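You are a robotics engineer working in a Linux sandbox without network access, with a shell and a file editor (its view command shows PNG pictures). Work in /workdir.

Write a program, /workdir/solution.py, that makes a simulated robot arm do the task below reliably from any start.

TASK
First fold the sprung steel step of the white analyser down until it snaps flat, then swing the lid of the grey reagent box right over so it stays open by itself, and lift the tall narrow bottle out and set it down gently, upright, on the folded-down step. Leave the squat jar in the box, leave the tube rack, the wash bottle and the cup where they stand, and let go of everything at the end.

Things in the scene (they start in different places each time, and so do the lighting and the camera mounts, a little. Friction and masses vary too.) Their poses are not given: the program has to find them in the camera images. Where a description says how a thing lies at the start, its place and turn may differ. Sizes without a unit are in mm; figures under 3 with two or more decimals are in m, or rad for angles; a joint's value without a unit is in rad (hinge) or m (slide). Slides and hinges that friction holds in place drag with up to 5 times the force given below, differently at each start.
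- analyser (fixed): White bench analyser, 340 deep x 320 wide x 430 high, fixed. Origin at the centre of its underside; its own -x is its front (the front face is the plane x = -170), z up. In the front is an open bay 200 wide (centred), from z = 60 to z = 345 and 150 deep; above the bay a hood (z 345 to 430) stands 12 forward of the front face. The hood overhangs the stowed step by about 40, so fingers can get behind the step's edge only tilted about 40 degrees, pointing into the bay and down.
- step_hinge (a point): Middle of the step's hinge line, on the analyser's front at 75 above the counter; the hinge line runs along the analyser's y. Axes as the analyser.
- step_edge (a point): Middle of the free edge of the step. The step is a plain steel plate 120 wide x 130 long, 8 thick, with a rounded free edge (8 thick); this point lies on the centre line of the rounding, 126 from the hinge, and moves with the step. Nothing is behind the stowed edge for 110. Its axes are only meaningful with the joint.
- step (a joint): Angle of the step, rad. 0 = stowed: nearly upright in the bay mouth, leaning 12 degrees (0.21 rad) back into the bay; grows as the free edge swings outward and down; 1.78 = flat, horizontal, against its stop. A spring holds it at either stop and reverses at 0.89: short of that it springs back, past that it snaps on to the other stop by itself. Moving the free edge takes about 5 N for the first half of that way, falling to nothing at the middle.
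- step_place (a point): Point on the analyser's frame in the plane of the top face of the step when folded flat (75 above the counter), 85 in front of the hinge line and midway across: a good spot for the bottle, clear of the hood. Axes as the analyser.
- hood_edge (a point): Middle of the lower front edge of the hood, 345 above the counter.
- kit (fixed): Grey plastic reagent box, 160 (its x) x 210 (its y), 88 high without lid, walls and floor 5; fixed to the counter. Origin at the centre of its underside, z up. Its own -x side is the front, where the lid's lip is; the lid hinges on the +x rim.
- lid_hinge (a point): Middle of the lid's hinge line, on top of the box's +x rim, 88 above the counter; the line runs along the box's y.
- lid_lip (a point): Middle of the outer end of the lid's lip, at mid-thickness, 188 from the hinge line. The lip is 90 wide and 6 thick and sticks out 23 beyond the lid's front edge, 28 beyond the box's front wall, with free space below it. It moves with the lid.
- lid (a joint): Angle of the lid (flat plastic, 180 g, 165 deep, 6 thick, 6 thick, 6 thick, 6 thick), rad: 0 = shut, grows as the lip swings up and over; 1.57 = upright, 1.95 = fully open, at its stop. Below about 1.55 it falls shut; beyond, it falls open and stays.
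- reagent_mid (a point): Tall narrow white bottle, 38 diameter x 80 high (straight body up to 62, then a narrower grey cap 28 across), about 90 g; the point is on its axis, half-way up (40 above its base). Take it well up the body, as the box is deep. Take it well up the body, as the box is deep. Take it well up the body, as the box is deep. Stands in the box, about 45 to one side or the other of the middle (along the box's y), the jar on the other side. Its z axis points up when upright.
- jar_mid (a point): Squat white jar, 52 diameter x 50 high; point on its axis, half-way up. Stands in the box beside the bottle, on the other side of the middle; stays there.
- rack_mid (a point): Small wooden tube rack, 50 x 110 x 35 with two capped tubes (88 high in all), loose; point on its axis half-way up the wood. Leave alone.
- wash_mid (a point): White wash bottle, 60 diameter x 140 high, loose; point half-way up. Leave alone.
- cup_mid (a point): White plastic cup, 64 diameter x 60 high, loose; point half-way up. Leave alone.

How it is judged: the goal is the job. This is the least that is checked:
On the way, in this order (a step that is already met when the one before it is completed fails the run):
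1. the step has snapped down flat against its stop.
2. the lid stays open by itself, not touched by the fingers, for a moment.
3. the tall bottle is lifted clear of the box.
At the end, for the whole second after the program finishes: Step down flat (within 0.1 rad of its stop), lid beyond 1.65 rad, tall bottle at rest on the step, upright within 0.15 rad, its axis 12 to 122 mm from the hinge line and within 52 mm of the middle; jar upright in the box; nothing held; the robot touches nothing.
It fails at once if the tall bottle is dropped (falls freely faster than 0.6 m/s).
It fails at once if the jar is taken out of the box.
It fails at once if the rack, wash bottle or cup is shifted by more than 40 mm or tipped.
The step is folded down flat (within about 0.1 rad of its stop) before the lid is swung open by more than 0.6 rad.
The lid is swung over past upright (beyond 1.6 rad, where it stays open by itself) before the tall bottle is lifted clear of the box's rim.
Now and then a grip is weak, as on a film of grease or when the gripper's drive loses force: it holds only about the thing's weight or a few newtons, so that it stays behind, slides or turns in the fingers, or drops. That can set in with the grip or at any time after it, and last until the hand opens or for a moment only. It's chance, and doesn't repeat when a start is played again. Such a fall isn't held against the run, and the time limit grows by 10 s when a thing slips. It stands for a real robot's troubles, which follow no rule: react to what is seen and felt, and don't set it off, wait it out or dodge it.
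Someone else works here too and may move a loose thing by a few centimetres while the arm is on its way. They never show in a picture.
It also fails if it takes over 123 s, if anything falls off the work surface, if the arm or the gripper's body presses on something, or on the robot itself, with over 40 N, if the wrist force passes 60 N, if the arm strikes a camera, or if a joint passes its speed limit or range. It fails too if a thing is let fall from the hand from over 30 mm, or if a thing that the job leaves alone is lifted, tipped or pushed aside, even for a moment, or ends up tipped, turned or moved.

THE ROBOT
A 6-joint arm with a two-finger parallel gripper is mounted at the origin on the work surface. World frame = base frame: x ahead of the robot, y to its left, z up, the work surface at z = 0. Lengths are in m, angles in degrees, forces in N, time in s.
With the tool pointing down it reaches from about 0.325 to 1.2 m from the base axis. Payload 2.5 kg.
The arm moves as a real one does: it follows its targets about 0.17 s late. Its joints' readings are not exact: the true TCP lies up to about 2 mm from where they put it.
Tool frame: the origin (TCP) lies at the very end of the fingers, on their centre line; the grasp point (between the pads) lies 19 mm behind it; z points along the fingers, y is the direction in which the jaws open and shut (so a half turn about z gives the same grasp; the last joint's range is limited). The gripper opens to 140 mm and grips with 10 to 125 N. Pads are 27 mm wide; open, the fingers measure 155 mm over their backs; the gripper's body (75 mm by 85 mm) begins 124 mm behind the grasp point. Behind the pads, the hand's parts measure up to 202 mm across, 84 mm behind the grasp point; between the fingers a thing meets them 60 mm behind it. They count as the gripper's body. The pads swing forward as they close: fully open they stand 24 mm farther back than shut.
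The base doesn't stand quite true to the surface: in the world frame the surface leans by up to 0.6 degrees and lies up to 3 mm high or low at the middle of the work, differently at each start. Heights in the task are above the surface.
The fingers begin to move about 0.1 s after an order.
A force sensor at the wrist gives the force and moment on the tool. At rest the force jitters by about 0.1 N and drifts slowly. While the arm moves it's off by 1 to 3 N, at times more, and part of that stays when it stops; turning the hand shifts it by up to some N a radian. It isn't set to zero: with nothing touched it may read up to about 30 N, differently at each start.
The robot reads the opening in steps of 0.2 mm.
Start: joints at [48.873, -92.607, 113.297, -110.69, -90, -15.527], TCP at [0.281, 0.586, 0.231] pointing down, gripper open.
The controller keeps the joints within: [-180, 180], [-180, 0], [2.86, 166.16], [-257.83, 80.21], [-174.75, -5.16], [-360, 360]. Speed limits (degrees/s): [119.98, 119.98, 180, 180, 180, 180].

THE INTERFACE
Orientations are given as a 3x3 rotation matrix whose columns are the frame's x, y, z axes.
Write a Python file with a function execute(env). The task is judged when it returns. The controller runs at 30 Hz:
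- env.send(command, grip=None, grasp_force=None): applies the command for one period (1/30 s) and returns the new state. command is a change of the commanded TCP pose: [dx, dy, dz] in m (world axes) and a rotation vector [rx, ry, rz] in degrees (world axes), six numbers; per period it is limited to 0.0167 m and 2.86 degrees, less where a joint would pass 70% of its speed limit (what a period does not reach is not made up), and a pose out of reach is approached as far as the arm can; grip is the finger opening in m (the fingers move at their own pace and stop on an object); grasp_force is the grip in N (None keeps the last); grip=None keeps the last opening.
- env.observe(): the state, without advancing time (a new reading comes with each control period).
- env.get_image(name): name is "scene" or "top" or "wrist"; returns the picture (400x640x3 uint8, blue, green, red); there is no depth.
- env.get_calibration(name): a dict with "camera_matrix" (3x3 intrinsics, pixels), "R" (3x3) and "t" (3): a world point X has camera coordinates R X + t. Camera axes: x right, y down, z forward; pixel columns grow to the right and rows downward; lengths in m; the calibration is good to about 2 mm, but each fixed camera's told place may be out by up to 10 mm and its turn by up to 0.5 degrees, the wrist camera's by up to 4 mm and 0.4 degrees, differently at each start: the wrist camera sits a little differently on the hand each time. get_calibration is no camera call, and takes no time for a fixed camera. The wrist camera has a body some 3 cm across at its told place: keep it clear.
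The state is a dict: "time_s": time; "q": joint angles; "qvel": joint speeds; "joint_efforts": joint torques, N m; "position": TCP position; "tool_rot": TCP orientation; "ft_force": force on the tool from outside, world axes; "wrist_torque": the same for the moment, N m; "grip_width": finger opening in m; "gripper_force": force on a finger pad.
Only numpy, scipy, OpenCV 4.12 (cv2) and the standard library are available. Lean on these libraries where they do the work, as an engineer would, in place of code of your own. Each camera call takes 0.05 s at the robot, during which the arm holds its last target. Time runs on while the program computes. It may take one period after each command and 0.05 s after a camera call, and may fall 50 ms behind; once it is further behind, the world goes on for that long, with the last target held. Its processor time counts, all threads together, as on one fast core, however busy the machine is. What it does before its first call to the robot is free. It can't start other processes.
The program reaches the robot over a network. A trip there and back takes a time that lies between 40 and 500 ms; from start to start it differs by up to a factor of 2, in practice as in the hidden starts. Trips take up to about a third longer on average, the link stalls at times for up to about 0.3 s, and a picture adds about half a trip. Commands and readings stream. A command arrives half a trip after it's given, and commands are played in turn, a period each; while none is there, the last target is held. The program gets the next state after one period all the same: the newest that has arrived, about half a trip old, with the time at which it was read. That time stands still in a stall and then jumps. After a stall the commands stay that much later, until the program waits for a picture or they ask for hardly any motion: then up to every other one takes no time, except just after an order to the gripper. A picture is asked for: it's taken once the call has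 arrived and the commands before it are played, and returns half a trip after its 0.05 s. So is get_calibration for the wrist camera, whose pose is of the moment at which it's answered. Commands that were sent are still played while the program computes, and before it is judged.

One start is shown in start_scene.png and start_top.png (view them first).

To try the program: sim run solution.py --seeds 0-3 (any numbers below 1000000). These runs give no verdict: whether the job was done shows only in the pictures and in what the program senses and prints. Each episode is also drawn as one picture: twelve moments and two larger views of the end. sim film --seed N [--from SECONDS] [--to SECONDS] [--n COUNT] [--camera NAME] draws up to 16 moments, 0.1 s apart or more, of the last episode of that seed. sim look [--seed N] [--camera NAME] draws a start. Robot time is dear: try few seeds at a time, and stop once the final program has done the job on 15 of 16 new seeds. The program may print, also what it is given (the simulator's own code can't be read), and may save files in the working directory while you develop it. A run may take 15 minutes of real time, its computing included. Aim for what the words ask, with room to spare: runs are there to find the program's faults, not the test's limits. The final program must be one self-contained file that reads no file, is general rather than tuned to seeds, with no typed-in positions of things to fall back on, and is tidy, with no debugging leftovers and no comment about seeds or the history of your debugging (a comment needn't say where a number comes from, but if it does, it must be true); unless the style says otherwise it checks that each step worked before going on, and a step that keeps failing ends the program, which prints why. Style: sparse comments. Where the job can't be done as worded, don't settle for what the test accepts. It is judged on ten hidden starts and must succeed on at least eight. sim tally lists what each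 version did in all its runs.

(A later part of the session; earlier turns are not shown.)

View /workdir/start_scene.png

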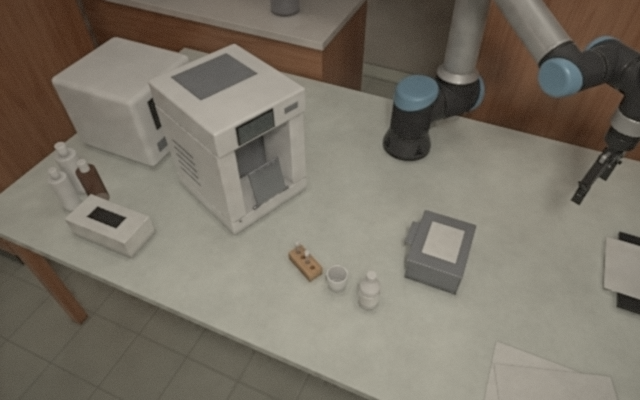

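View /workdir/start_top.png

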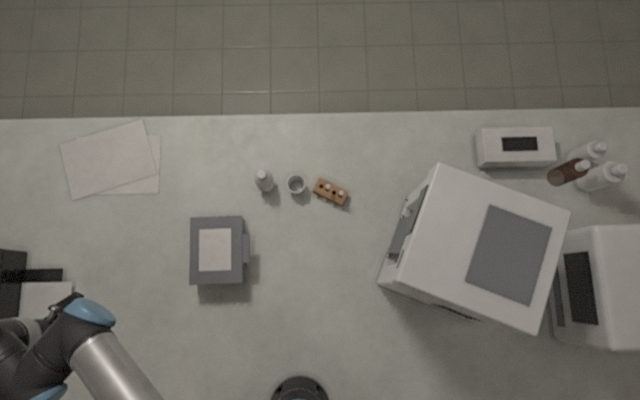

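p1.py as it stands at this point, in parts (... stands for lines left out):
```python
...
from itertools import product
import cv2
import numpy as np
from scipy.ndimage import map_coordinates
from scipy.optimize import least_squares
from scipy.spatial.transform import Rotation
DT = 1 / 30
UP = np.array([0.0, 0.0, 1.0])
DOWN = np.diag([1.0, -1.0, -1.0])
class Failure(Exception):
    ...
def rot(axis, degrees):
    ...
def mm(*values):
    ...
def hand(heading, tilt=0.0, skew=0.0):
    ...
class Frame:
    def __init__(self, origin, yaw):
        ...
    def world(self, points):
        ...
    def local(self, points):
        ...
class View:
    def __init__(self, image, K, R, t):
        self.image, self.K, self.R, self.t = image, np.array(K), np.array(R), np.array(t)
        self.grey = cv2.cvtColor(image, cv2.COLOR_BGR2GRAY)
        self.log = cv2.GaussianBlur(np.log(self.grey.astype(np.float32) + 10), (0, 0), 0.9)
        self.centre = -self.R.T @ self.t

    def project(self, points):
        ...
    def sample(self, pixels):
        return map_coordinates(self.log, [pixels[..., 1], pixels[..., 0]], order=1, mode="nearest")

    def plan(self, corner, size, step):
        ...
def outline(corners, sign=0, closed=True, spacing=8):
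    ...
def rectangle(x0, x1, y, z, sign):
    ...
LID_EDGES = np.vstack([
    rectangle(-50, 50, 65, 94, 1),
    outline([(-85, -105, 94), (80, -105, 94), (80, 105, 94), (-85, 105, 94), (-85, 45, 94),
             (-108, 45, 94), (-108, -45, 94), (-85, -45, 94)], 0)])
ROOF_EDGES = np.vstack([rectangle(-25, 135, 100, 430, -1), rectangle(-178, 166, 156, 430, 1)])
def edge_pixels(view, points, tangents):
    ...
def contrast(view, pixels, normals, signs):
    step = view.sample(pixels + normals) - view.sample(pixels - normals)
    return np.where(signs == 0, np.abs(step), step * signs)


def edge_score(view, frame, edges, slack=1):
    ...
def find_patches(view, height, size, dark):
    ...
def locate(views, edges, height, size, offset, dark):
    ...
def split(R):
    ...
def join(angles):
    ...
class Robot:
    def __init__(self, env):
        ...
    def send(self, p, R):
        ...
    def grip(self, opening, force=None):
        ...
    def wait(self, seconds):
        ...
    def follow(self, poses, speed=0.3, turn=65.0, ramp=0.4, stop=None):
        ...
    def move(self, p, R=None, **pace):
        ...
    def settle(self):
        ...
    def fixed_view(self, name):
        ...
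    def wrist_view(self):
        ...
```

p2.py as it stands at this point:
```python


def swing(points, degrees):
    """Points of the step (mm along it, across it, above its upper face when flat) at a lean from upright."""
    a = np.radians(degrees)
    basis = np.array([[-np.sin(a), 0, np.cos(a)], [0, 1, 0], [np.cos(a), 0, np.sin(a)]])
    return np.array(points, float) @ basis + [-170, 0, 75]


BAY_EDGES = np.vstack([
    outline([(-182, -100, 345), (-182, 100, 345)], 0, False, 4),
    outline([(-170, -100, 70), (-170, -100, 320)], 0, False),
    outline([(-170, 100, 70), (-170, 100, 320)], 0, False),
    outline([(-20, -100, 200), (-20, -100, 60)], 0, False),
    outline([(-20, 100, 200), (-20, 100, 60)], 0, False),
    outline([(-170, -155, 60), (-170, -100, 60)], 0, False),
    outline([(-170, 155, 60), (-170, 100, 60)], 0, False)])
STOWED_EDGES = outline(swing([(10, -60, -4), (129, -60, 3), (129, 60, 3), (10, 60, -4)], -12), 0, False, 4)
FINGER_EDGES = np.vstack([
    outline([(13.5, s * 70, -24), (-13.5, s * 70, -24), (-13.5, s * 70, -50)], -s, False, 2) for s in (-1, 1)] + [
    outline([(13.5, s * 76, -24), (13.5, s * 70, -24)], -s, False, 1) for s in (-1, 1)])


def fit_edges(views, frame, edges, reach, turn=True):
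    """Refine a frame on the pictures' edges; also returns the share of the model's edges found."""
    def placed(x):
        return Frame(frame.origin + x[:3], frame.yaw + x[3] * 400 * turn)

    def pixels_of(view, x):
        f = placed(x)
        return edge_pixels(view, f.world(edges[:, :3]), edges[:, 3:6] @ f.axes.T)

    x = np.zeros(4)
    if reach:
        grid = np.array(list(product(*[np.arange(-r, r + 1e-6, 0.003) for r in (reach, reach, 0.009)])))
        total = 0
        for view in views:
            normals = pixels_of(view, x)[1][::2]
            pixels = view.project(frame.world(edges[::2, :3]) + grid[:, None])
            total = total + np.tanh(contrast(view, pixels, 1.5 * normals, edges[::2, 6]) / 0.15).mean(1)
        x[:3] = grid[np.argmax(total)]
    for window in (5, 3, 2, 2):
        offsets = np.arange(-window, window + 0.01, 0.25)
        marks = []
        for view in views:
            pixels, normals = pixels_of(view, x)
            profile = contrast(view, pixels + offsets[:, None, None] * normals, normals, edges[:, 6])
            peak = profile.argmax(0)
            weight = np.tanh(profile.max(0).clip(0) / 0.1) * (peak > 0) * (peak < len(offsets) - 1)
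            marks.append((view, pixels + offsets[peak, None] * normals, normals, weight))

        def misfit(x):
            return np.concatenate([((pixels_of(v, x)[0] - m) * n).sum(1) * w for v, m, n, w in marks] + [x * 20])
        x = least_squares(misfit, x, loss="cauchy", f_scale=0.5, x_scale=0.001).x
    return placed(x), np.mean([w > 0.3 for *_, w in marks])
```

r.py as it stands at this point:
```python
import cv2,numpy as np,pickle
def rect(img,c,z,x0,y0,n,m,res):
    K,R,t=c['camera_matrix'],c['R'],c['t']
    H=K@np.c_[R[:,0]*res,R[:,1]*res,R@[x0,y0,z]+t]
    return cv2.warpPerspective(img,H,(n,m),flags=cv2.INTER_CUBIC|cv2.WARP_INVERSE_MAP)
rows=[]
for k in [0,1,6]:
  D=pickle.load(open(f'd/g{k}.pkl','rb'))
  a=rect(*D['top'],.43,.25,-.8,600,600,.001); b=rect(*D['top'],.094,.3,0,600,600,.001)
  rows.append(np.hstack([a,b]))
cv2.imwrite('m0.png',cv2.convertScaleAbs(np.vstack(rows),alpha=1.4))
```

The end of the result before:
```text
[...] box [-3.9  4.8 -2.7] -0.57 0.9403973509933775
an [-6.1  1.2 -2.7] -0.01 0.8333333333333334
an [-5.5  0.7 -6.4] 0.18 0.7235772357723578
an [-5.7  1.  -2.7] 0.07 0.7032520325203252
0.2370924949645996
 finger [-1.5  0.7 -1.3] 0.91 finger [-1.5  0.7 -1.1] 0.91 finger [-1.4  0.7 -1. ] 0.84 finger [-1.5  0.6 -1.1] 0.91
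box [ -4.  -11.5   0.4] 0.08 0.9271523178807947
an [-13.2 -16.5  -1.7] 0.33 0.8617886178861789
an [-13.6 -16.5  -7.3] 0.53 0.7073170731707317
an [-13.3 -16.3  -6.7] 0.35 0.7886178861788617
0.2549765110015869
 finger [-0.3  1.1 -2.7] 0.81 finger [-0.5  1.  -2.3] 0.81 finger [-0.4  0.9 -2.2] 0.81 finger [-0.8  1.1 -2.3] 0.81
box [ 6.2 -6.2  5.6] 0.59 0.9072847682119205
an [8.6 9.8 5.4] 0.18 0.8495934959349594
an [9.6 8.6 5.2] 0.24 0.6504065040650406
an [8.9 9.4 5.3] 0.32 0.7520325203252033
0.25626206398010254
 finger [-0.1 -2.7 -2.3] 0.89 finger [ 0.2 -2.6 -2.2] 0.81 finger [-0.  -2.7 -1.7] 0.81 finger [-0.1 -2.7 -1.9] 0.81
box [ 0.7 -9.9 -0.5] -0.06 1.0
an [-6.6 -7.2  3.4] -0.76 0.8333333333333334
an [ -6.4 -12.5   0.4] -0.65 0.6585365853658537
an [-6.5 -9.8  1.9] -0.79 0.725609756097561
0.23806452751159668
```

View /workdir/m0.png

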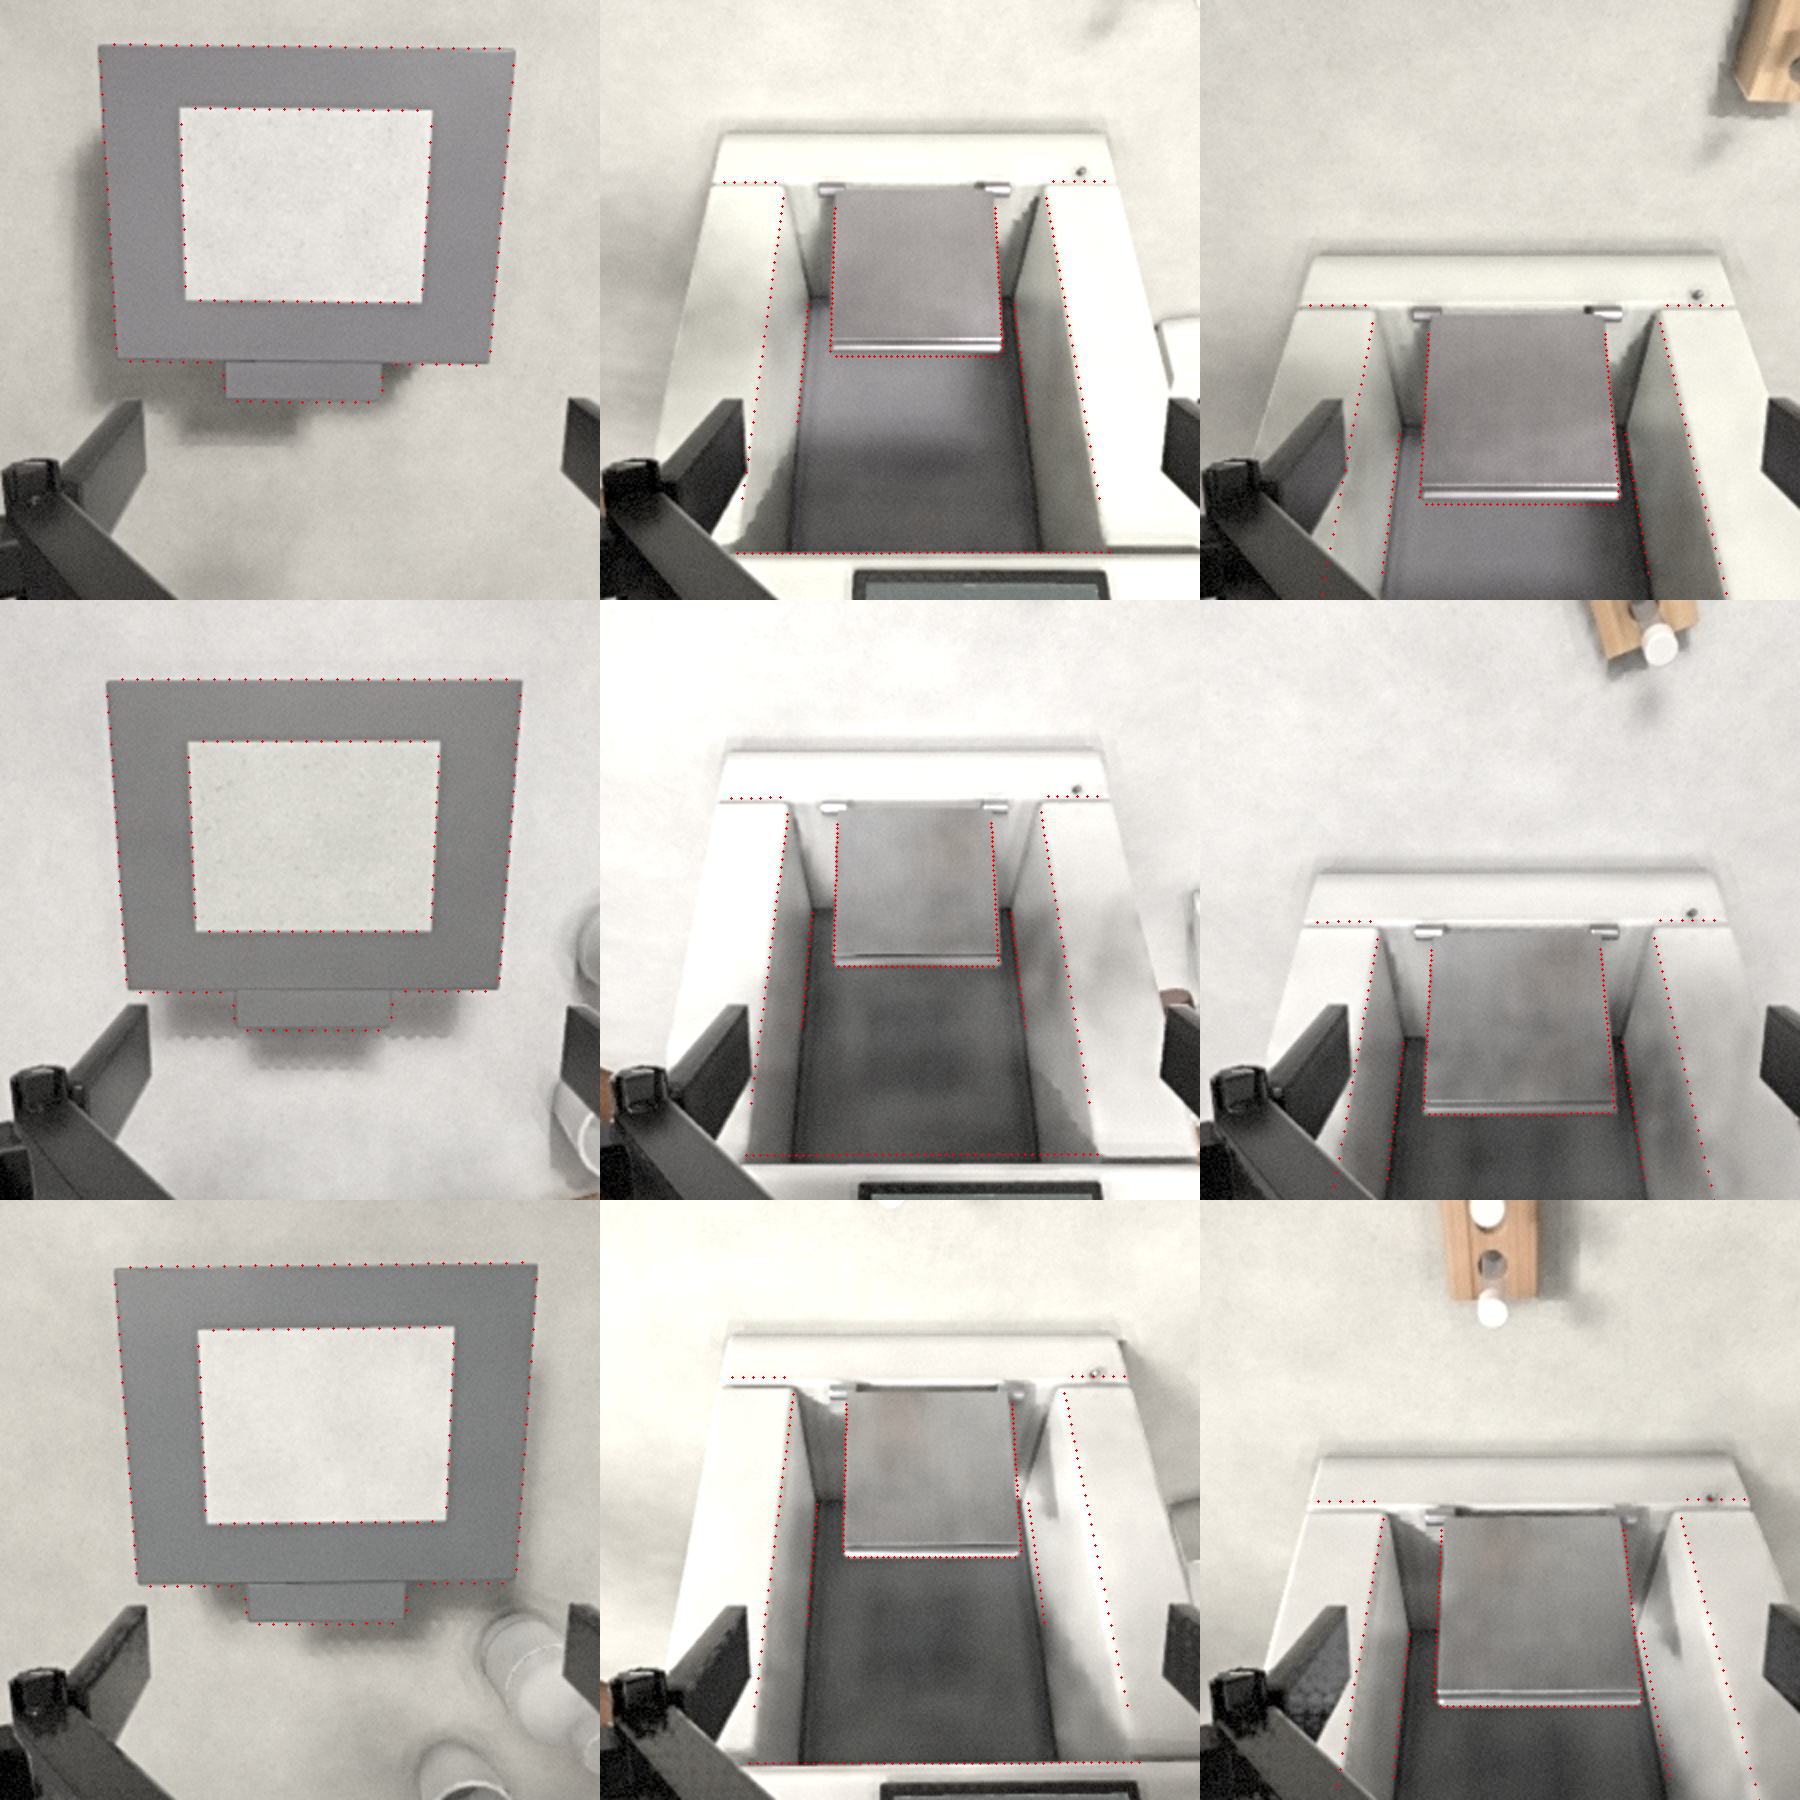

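```bash
cd /workdir; python3 - <<'E'
s=open('p1.py').read()
s=s.replace("self.log = cv2.GaussianBlur(np.log(self.grey.astype(np.float32) + 10), (0, 0), 0.9)","self.smooth = cv2.GaussianBlur(self.grey.astype(np.float32), (0, 0), 0.8)").replace("map_coordinates(self.log,","map_coordinates(self.smooth,")
s=s.replace("""    step = view.sample(pixels + normals) - view.sample(pixels - normals)
""","""    step = (view.sample(pixels + normals) - view.sample(pixels - normals)) / view.level
""").replace("        self.centre =","        self.level = float(np.percentile(self.grey, 70))\n        self.centre =")
open('p1.py','w').write(s)
E
cat > t3.py <<'E'
exec(open('p1.py').read()+open('p2.py').read())
import pickle,time,glob
from scipy.signal import find_peaks
np.set_printoptions(precision=1,suppress=True,linewidth=160)
ims=[]
for fn in sorted(glob.glob('d/l*')):
    ao,ay,bo,by,W=pickle.load(open(fn,'rb')); V=[View(*w[:4]) for w in W]
    v,s=V[1],W[1][4]
    f,q=fit_edges([View(v.image,v.K,v.R@s['tool_rot'],v.R@s['position']+v.t)],Frame([0,0,0],0),FINGER_EDGES,0,False); print('finger',f.origin*1e3,q)
    V=[View(w[0],w[1],w[2],w[3]+w[2]@w[4]['tool_rot']@f.origin) for w in W]
    b,q=fit_edges([V[1]],Frame(bo,by),LID_EDGES[LID_EDGES[:,6]==0],.024); print('box',(b.origin-bo)*1e3)
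    def prof(v,f,P,c):
        g=np.mean([v.sample(v.project(f.world(p/1000))) for p in P],0); d=np.gradient(g); k=find_peaks(abs(d),height=.25,prominence=.2)[0]
        return [(float(round(c[i],1)),float(round(d[i],1))) for i in k]
    c=np.arange(-125,110,.25)
    for ys in ((-20,0,20),(-58,-55,55,58)): print(' x',prof(V[1],b,[np.c_[c,c*0+y,c*0+94] for y in ys],c))
    print(' y',prof(V[1],b,[np.c_[c*0+y,c,c*0+94] for y in (-20,0,20)],c))
    a,q=fit_edges(V[2:],Frame(ao,ay),np.vstack([BAY_EDGES,STOWED_EDGES]),.024); print('an',(a.origin-ao)*1e3)
    row=[]
    for v in V[2:]:
        # front-plane rectification
        H=v.K@np.c_[v.R@a.axes[:,1]*-.001,v.R@UP*-.001,v.R@a.world(mm(-170,200,400))+v.t]
        row.append(cv2.warpPerspective(v.image,H@np.diag([.5,.5,1]),(800,860),flags=2|cv2.WARP_INVERSE_MAP))
        c=np.arange(-20,380,.25); print('  cam',a.local(v.centre)*1e3)
        print('  z',prof(v,a,[np.c_[c*0-170,c*0+y,c] for y in (-20,0,20)],c))
        c=np.arange(-180,180,.25)
        print('  y',prof(v,a,[np.c_[c*0-170,c,c*0+z] for z in (200,205,210)],c))
    ims.append(np.hstack(row))
cv2.imwrite('m0.png',cv2.convertScaleAbs(np.vstack(ims[:2]),alpha=1.4))
E
python3 t3.py
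```

View /workdir/m0.png

```text
finger [ 1.6 -0.  -2.9] 0.8125
box [-4.   3.2 -6.2]
 x [(-121.2, -0.5), (-116.5, -0.6000000238418579), (-105.5, 1.100000023841858), (-85.5, -1.2000000476837158), (-83.2, 1.399999976158142), (-54.2, -0.4000000059604645), (-50.0, 5.199999809265137), (-21.0, -0.30000001192092896), (-17.8, 0.30000001192092896), (42.0, -0.30000001192092896), (45.2, 0.4000000059604645), (50.8, -6.300000190734863), (54.0, 0.4000000059604645), (80.2, 4.099999904632568)]
 x [(-94.0, -0.8999999761581421), (-84.0, 1.7000000476837158), (-55.0, -0.30000001192092896), (-49.5, 5.400000095367432), (-1.0, 0.30000001192092896), (47.5, 0.30000001192092896), (50.5, -6.900000095367432), (80.0, 4.300000190734863), (88.2, 0.30000001192092896)]
 y [(-105.2, -4.400000095367432), (-69.0, -0.30000001192092896), (-65.0, 5.400000095367432), (49.5, -0.30000001192092896), (65.8, -5.599999904632568), (70.0, 0.30000001192092896), (105.8, -1.7999999523162842)]
an [-6.  -1.8 -3.5]
  cam [-511.1  -12.7  427.6]
  z [(-14.8, -0.4000000059604645), (0.2, -0.5), (5.2, 1.2000000476837158), (63.2, -1.899999976158142), (203.2, 0.800000011920929), (206.5, -2.200000047683716), (211.0, 5.400000095367432), (214.0, -5.599999904632568), (218.0, 0.30000001192092896), (262.5, -0.4000000059604645), (273.8, -0.6000000238418579), (315.0, 0.30000001192092896), (342.5, 6.300000190734863), (345.8, 2.799999952316284), (350.8, -8.300000190734863), (358.0, 3.200000047683716), (363.5, -0.30000001192092896)]
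  y [(-157.0, 1.0), (-154.0, -0.30000001192092896), (-99.5, -0.800000011920929), (-73.5, -2.5999999046325684), (-70.2, 1.0), (-63.8, 0.30000001192092896), (-54.2, 0.699999988079071), (14.0, 0.30000001192092896), (22.5, 0.30000001192092896), (27.0, 0.5), (39.8, 0.30000001192092896), (54.8, -6.800000190734863), (61.5, -0.4000000059604645), (65.2, 3.5), (76.8, 0.30000001192092896), (98.0, 3.700000047683716), (155.0, -5.300000190734863), (160.2, 3.9000000953674316)]
  cam [-479.9  -12.7  382.1]
  z [(-2.0, -0.6000000238418579), (5.2, 1.2000000476837158), (62.8, -1.2999999523162842), (202.2, 1.600000023841858), (204.8, -3.0999999046325684), (208.5, 7.0), (212.2, -5.699999809265137), (269.2, -0.6000000238418579), (288.8, 0.30000001192092896), (295.0, 5.599999904632568), (297.5, -4.599999904632568), (301.8, 1.7000000476837158), (304.2, -1.600000023841858), (307.5, -0.4000000059604645), (310.8, 2.299999952316284), (313.0, -1.2000000476837158), (318.5, 1.899999976158142), (321.5, -1.2999999523162842), (324.5, 0.30000001192092896), (330.5, -0.5)]
  y [(-179.5, -3.9000000953674316), (-178.2, -4.400000095367432), (-176.8, -3.799999952316284), (-175.8, -3.299999952316284), (-173.0, -1.100000023841858), (-171.8, -0.30000001192092896), (-170.8, 0.5), (-169.2, 0.8999999761581421), (-165.8, -0.4000000059604645), (-157.5, -0.30000001192092896), (-154.0, -0.8999999761581421), (-149.0, 0.8999999761581421), (-144.5, 0.800000011920929), (-141.2, -0.5), (-134.2, 1.2000000476837158), (-115.8, 0.30000001192092896), (-103.5, 2.700000047683716), (-102.2, 2.9000000953674316), (-101.0, 2.200000047683716), (-97.8, -0.5), (-87.5, 0.4000000059604645), (-70.8, -3.299999952316284), (-68.5, 1.2999999523162842), (-61.8, 0.30000001192092896), (-56.8, -1.2000000476837158), (-54.0, 1.600000023841858), (12.5, 0.30000001192092896), (39.5, 0.30000001192092896), (46.5, 0.30000001192092896), (54.5, -6.800000190734863), (58.8, 0.30000001192092896), (60.8, -0.5), (63.8, 3.299999952316284), (71.0, 0.4000000059604645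), (98.2, 3.5999999046325684), (140.5, -3.5999999046325684), (141.5, -3.9000000953674316), (142.5, -3.799999952316284), (143.5, -3.700000047683716), (144.5, -3.5), (150.0, 0.30000001192092896), (178.2, -0.30000001192092896)]
finger [-1.7  0.7 -0.9] 0.90625
box [ -4.4 -10.3  -0. ]
 x [(-122.5, -0.8999999761581421), (-109.0, -0.5), (-104.2, 1.0), (-83.8, -0.800000011920929), (-82.0, 0.6000000238418579), (-49.5, 4.800000190734863), (50.5, -5.900000095367432), (54.5, 0.5), (80.2, 6.0), (89.8, 0.30000001192092896)]
 x [(-121.5, -0.4000000059604645), (-111.8, -1.7999999523162842), (-106.5, -0.6000000238418579), (-84.0, -0.699999988079071), (-81.5, 0.5), (-54.2, -0.30000001192092896), (-49.5, 5.0), (7.8, 0.30000001192092896), (47.5, 0.30000001192092896), (50.5, -5.699999809265137), (54.5, 0.4000000059604645), (80.2, 5.599999904632568), (89.8, 0.30000001192092896), (104.2, -0.30000001192092896)]
 y [(-105.2, -6.5), (-65.5, 6.099999904632568), (-38.2, -0.30000001192092896), (-12.5, 0.30000001192092896), (-5.8, 0.30000001192092896), (-2.5, -0.30000001192092896), (0.8, 0.30000001192092896), (4.0, -0.30000001192092896), (22.0, -0.30000001192092896), (61.5, 0.30000001192092896), (65.0, -5.599999904632568), (69.8, 0.30000001192092896), (105.0, 5.900000095367432)]
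an [-12.7 -15.3  -3.1]
  cam [-531.   -11.6  426.3]
  z [(-2.8, -0.5), (2.5, 1.0), (52.0, 0.30000001192092896), (58.8, -1.899999976158142), (203.5, -2.200000047683716), (206.8, 2.5999999046325684), (213.0, -2.5), (271.5, -0.30000001192092896), (302.8, 0.5), (338.2, -0.30000001192092896), (341.8, 9.699999809265137), (347.0, -1.600000023841858), (351.5, -8.600000381469727), (357.8, 5.5)]
  y [(-156.5, 1.2000000476837158), (-99.5, -3.799999952316284), (-93.5, -0.699999988079071), (-74.8, -2.0), (-71.2, 1.0), (-56.5, 3.0999999046325684), (-50.8, -0.30000001192092896), (56.0, -3.0999999046325684), (64.0, -0.6000000238418579), (67.5, 2.200000047683716), (79.8, 0.4000000059604645), (99.5, 2.0999999046325684), (116.2, -0.30000001192092896), (150.0, 0.30000001192092896), (156.8, 1.2000000476837158)]
  cam [-499.8  -11.7  381.5]
  z [(-4.8, -0.6000000238418579), (2.8, 1.0), (52.2, 0.4000000059604645), (60.5, -2.0), (203.2, -1.2000000476837158), (206.0, 1.600000023841858), (210.2, -2.799999952316284), (245.8, 0.30000001192092896), (265.5, -0.4000000059604645), (283.2, 0.4000000059604645), (287.0, 0.30000001192092896), (292.5, 4.099999904632568), (295.2, -3.5999999046325684), (298.5, 0.800000011920929), (301.2, -1.2999999523162842), (308.0, 1.7999999523162842), (310.5, -1.0), (317.0, 1.5), (320.2, -1.0), (323.5, 0.4000000059604645)]
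  y [(-179.5, -6.0), (-178.2, -6.5), (-177.2, -5.900000095367432), (-173.8, 1.5), (-172.5, 1.5), (-169.2, -0.4000000059604645), (-159.8, -0.699999988079071), (-156.8, -0.4000000059604645), (-150.2, 0.8999999761581421), (-144.2, 0.8999999761581421), (-141.0, -1.100000023841858), (-137.8, 1.100000023841858), (-135.0, -0.8999999761581421), (-127.0, 0.30000001192092896), (-120.2, 0.30000001192092896), (-108.5, 6.599999904632568), (-107.2, 6.300000190734863), (-99.2, -3.0999999046325684), (-72.8, -2.5999999046325684), (-69.8, 1.0), (-63.5, 0.5), (-56.2, 3.700000047683716), (-45.8, -0.4000000059604645), (21.8, -0.30000001192092896), (55.8, -2.9000000953674316), (62.2, -0.6000000238418579), (65.5, 2.299999952316284), (72.5, 0.4000000059604645), (83.8, -0.30000001192092896), (99.5, 1.600000023841858), (144.5, 0.30000001192092896), (152.2, -3.5999999046325684), (153.2, -3.5), (154.2, -3.5999999046325684), (155.2, -3.5), (167.2, 0.4000000059604645), (175.5, -0.30000001192092896)]
finger [-0.7  1.  -2. ] 0.828125
box [ 5.1 -5.8  3.7]
 x [(-117.5, -0.800000011920929), (-106.2, -1.2999999523162842), (-104.0, 0.699999988079071), (-84.5, -1.399999976158142), (-82.0, 1.5), (-53.2, -0.30000001192092896), (-49.2, 6.400000095367432), (-32.8, 0.30000001192092896), (50.5, -7.400000095367432), (53.5, 0.5), (79.8, 4.599999904632568), (89.0, 0.30000001192092896)]
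 x [(-117.8, -0.6000000238418579), (-106.5, -0.699999988079071), (-85.2, -0.4000000059604645), (-82.5, 1.7000000476837158), (-53.5, -0.30000001192092896), (-49.5, 5.900000095367432), (50.5, -6.300000190734863), (54.2, 0.4000000059604645), (80.0, 4.099999904632568)]
 y [(-114.0, -0.800000011920929), (-105.2, -2.5999999046325684), (-65.0, 7.0), (65.2, -6.0), (68.2, 0.4000000059604645), (105.0, 4.5)]
an [8.  8.7 3.4]
  cam [-499.1  -21.9  419.8]
  z [(-2.2, -0.4000000059604645), (8.2, -0.5), (17.0, 0.800000011920929), (62.8, 0.699999988079071), (70.2, -4.199999809265137), (76.5, 1.600000023841858), (205.8, 0.5), (209.5, -1.899999976158142), (215.2, 5.300000190734863), (219.5, -7.5), (305.5, 0.30000001192092896), (339.8, -0.4000000059604645), (342.8, 11.300000190734863), (351.5, -8.300000190734863), (358.0, 5.300000190734863)]
  y [(-157.8, -0.30000001192092896), (-153.5, 4.099999904632568), (-150.2, -1.0), (-100.8, -2.799999952316284), (-90.2, -1.0), (-76.2, -3.0), (-73.0, 0.8999999761581421), (-66.8, 0.4000000059604645), (-56.8, 4.300000190734863), (-53.0, -0.4000000059604645), (31.2, -0.30000001192092896), (54.0, -1.7999999523162842), (58.5, 5.800000190734863), (65.2, 0.4000000059604645), (94.8, 1.399999976158142), (100.2, -1.2000000476837158), (149.2, -3.0), (154.0, -0.8999999761581421)]
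  cam [-468.   -22.   374.7]
  z [(-6.8, -0.4000000059604645), (7.5, -0.5), (15.5, 0.699999988079071), (63.5, 0.800000011920929), (69.5, -4.400000095367432), (75.5, 1.600000023841858), (206.5, 2.700000047683716), (209.0, -3.0999999046325684), (212.5, 3.5999999046325684), (216.0, -5.900000095367432), (231.5, -0.30000001192092896), (240.8, -0.30000001192092896), (256.0, -0.30000001192092896), (268.2, -0.4000000059604645), (290.0, -0.30000001192092896), (295.8, 5.0), (298.2, -2.9000000953674316), (301.2, 0.8999999761581421), (303.8, -3.0), (309.0, -0.30000001192092896), (311.2, 2.5999999046325684), (313.5, -1.600000023841858), (318.5, 0.699999988079071), (321.2, -1.100000023841858), (324.2, 3.799999952316284), (326.5, -1.7000000476837158), (367.2, -0.30000001192092896)]
  y [(-177.0, -6.699999809265137), (-176.0, -6.699999809265137), (-171.0, 1.7000000476837158), (-169.8, 1.600000023841858), (-168.5, 0.8999999761581421), (-166.2, -0.699999988079071), (-154.8, -1.7000000476837158), (-149.0, 2.0), (-144.8, -0.5), (-140.5, -0.4000000059604645), (-136.5, 1.399999976158142), (-127.0, -0.30000001192092896), (-123.8, 0.6000000238418579), (-117.2, -0.4000000059604645), (-114.5, 0.699999988079071), (-109.8, -0.699999988079071), (-105.5, 5.199999809265137), (-104.2, 5.0), (-99.2, -3.0999999046325684), (-90.8, -0.800000011920929), (-73.5, -3.299999952316284), (-70.2, 0.800000011920929), (-65.2, 0.5), (-59.0, -0.30000001192092896), (-55.0, 4.699999809265137), (-51.8, -0.5), (-41.0, 0.30000001192092896), (-16.5, -0.30000001192092896), (53.8, -2.5), (56.5, 6.199999809265137), (95.0, 1.100000023841858), (100.5, -1.100000023841858), (122.2, -3.0), (123.2, -3.0999999046325684), (126.2, -2.0999999046325684), (127.2, -2.0999999046325684), (131.5, 0.30000001192092896), (135.8, -0.4000000059604645), (139.0, 0.30000001192092896), (145.8, -0.4000000059604645), (152.8, -0.30000001192092896), (165.5, -0.30000001192092896), (170.5, -0.30000001192092896), (174.5, 0.4000000059604645)]
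finger [ 0.  -2.5 -1.9] 0.8125
box [  2.5 -10.   -3.6]
 x [(-107.0, -4.599999904632568), (-86.0, -1.2000000476837158), (-83.0, 1.399999976158142), (-54.2, -0.30000001192092896), (-49.8, 4.5), (50.5, -6.099999904632568), (53.5, 0.30000001192092896), (80.5, 5.0)]
 x [(-97.2, -0.5), (-84.2, -3.0999999046325684), (-54.2, -0.30000001192092896), (-49.8, 4.599999904632568), (27.2, -0.30000001192092896), (50.5, -6.099999904632568), (54.2, 0.30000001192092896), (80.5, 4.900000095367432), (89.8, 0.30000001192092896)]
 y [(-107.8, -0.800000011920929), (-104.8, 0.699999988079071), (-70.5, -0.4000000059604645), (-66.5, 5.5), (58.5, -0.4000000059604645), (60.8, 0.4000000059604645), (64.5, -5.0), (68.5, 0.4000000059604645), (105.0, 3.9000000953674316)]
an [ -6.1 -10.8   0.5]
  cam [-520.8  -18.6  423.2]
  z [(5.8, -0.6000000238418579), (17.8, 0.5), (65.5, -3.0999999046325684), (74.2, 3.0999999046325684), (183.5, -0.30000001192092896), (205.8, 0.4000000059604645), (209.5, -1.100000023841858), (212.8, 1.5), (217.2, -3.299999952316284), (247.5, -0.30000001192092896), (309.8, 0.30000001192092896), (344.2, 8.300000190734863), (348.5, -1.5), (352.5, -6.099999904632568), (359.5, 4.199999809265137)]
  y [(-153.5, -0.699999988079071), (-101.0, -1.7000000476837158), (-88.0, -0.800000011920929), (-75.5, -1.899999976158142), (-72.2, 0.699999988079071), (-66.8, 0.30000001192092896), (-56.8, 4.699999809265137), (-52.8, -0.4000000059604645), (-8.2, -0.30000001192092896), (55.2, -2.0), (59.2, -0.4000000059604645), (63.2, 3.0999999046325684), (93.0, 0.5), (102.2, -0.30000001192092896), (156.0, -0.8999999761581421)]
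  cam [-489.6  -18.2  378.1]
  z [(3.5, -0.6000000238418579), (16.0, 0.4000000059604645), (60.0, 0.30000001192092896), (66.8, -2.5999999046325684), (74.5, 2.799999952316284), (173.5, -0.30000001192092896), (206.5, -1.899999976158142), (210.8, 1.899999976158142), (215.0, -4.400000095367432), (273.2, -0.30000001192092896), (279.0, 0.30000001192092896), (281.0, -0.30000001192092896), (287.2, -0.30000001192092896), (290.5, 6.0), (294.0, -4.199999809265137), (297.8, 2.799999952316284), (302.8, -1.5), (308.5, 2.700000047683716), (310.8, -1.5), (314.2, 0.699999988079071), (316.5, -0.800000011920929), (324.0, 2.0), (326.2, -1.5)]
  y [(-177.5, 1.7999999523162842), (-175.5, -0.6000000238418579), (-174.0, -0.5), (-172.8, -0.30000001192092896), (-162.2, -0.5), (-159.0, 0.5), (-156.2, 0.699999988079071), (-152.5, 0.8999999761581421), (-149.8, -0.30000001192092896), (-146.5, 0.699999988079071), (-144.5, 0.4000000059604645), (-140.5, 0.8999999761581421), (-111.2, 4.5), (-110.2, 4.300000190734863), (-97.2, -1.399999976158142), (-91.5, -0.5), (-84.8, -0.800000011920929), (-72.8, -2.799999952316284), (-69.5, 0.8999999761581421), (-61.5, 0.5), (-56.0, 3.5999999046325684), (-46.0, 0.30000001192092896), (-7.8, -0.30000001192092896), (7.8, -0.30000001192092896), (56.0, -1.899999976158142), (61.8, 3.4000000953674316), (71.0, 0.800000011920929), (98.0, 0.30000001192092896), (107.8, 0.4000000059604645), (144.0, -1.7999999523162842), (147.2, -2.5), (148.2, -2.5999999046325684), (170.0, -0.30000001192092896)]
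```

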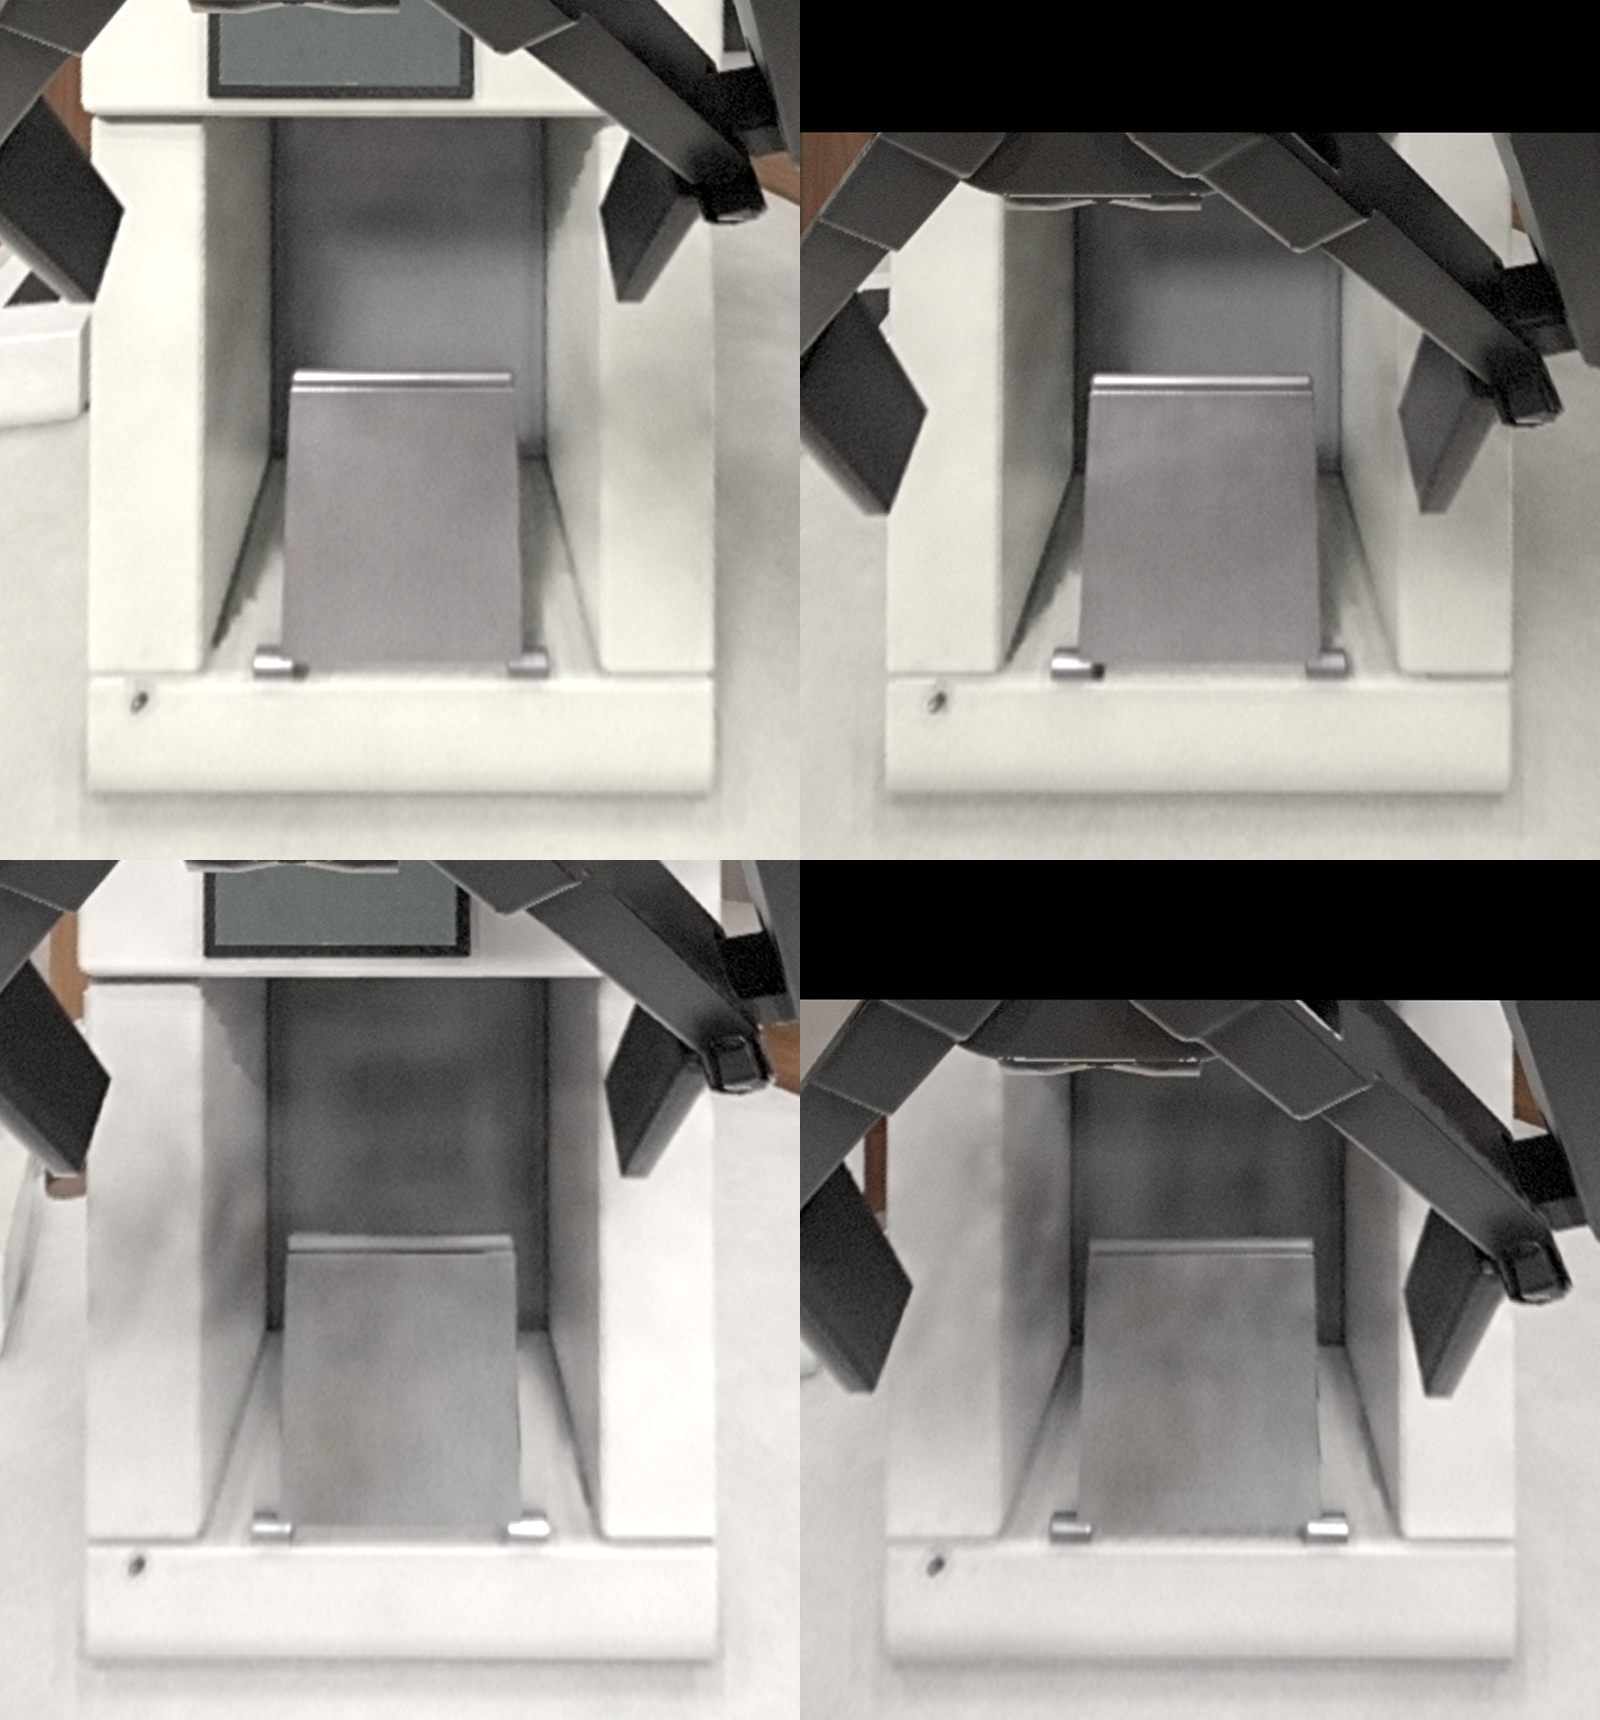

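```bash
cd /workdir; python3 - <<'E'
s=open('p2.py').read()
a=s.index('BAY_EDGES'); b=s.index('def fit_edges')
s=s[:a]+'''BAY_EDGES = np.vstack([
    outline([(-180, 95, 345), (-180, -95, 345)], 1, False, 4),
    outline([(-170, -100, 70), (-170, -100, 300)], 0, False, 12),
    outline([(-170, 100, 70), (-170, 100, 300)], 0, False, 12),
    outline([(-20, -100, 230), (-20, -100, 60), (-20, -85, 60)], 1, False, 6),
    outline([(-20, 85, 60), (-20, 100, 60), (-20, 100, 230)], 1, False, 6)])
STOWED_EDGES = np.vstack([
    outline(swing([(128.5, -58, -1), (128.5, 58, -1)], -12), 1, False, 3),
    *[outline(swing([(15, y, -8), (124, y, -8)], -12), 0, False, 5) for y in (-60, 60)]])
FLAT_EDGES = outline(swing([(15, -60, 0), (129, -60, -4), (129, 60, -4), (15, 60, 0)], 90), 0, False, 4)
FINGER_EDGES = np.vstack([
    outline([(13.5, s * 70, -25), (-13.5, s * 70, -25), (-13.5, s * 70, -50)], -s, False, 2) for s in (-1, 1)] + [
    outline([(13.5, s * 76, -25), (13.5, s * 70, -25)], -s, False, 1) for s in (-1, 1)])


'''+s[b:]
open('p2.py','w').write(s)
E
cat > t2.py <<'E'
exec(open('p1.py').read()+open('p2.py').read())
import pickle,time,glob
np.set_printoptions(precision=1,suppress=True)
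def draw(v,f,E,crop=(170,20,300,300),s=2):
    x,y,w,h=crop; im=cv2.resize(cv2.convertScaleAbs(v.image[y:y+h,x:x+w],alpha=1.5),None,fx=s,fy=s,interpolation=2)
    for u in v.project(f.world(E[:,:3])): cv2.circle(im,(int((u[0]-x+.5)*s),int((u[1]-y+.5)*s)),1,(0,0,255),-1)
    return im
o=[]
for k in range(12):
    D=pickle.load(open(f'd/g{k}.pkl','rb')); im,c=D['wrist']; s=D['s']
    f,q=fit_edges([View(im,c['camera_matrix'],c['R']@s['tool_rot'],c['R']@s['position']+c['t'])],Frame([0,0,0],0),FINGER_EDGES,0,False); o.append(np.r_[f.origin*1e3,q])
print(np.array(o).T,np.mean(o,0))
rows=[]
for fn in sorted(glob.glob('d/l*')):
    ao,ay,bo,by,W=pickle.load(open(fn,'rb')); V=[View(*w[:4]) for w in W]
    v,s=V[1],W[1][4]
    f,q=fit_edges([View(v.image,v.K,v.R@s['tool_rot'],v.R@s['position']+v.t)],Frame([0,0,0],0),FINGER_EDGES,0,False)
    V=[View(w[0],w[1],w[2],w[3]+w[2]@w[4]['tool_rot']@f.origin) for w in W]
    b,q=fit_edges([V[1]],Frame(bo,by),LID_EDGES,.024); print('box',(b.origin-bo)*1e3,round(b.yaw-by,2),q)
    E=np.vstack([BAY_EDGES,STOWED_EDGES])
    for vs in (V[2:],[V[2]]):
        a,q=fit_edges(vs,Frame(ao,ay),E,.024); print('an',(a.world(mm(-144,0,198))-Frame(ao,ay).world(mm(-144,0,198)))*1e3,round(a.yaw-ay,2),q,edge_score(V[2],a,STOWED_EDGES),edge_score(V[2],a,FLAT_EDGES))
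    rows.append(np.hstack([draw(V[2],a,E,(220,80,220,250)),draw(V[3],a,E,(220,100,220,250))]))
cv2.imwrite('m0.png',np.vstack([np.hstack(rows[:2]),np.hstack(rows[2:])]))
E
python3 t2.py
```

View /workdir/m0.png

```text
[[-0.5 -0.3  1.6 -1.8  4.   2.3  1.2  1.2 -0.2  1.6 -0.8 -1.9]
 [ 1.1 -2.6 -0.   0.7  1.   0.2 -0.9  1.  -1.1  1.9 -2.6  1.5]
 [-1.5 -1.1 -2.1  0.1  0.8  2.7 -1.6 -3.2 -1.6 -1.6  1.5  0.4]
 [ 0.8  0.9  0.8  0.9  0.9  0.9  0.9  0.8  1.   1.   0.9  1. ]] [ 0.5  0.  -0.6  0.9]
box [-4.3  3.4 -4.6] -0.53 0.9403973509933775
an [-6.7  3.1 -2.7] 0.58 0.7711111111111111 0.9263908781023439 0.10183260524987774
an [-6.8  3.1 -2.5] 0.48 0.92 0.9245914431123217 0.10162588417966653
box [-4.1 -9.5  0.7] 0.11 0.9337748344370861
an [-12.2 -12.3  -4.9] 0.2 0.8533333333333334 0.8974803103838969 0.08594783548618892
an [-11. -10.  -2.] 0.05 0.9688888888888889 0.8987922240556536 0.08401560296650824
box [ 5.2 -5.5  4.1] 0.53 0.9072847682119205
an [3.8 3.7 2. ] 0.07 0.7888888888888889 0.9466619807408939 0.09214243344701699
an [3.4 3.5 1.8] -0.14 0.9244444444444444 0.9451727773752714 0.09335671978687497
box [  3.1 -10.2  -1.5] -0.05 0.9801324503311258
an [ -4.5 -13.1   1.4] -0.53 0.8288888888888889 0.9322982751278609 0.0909829141920853
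an [ -5.  -13.    1.4] -0.58 0.9466666666666667 0.9311724934919183 0.08998169734674541
```

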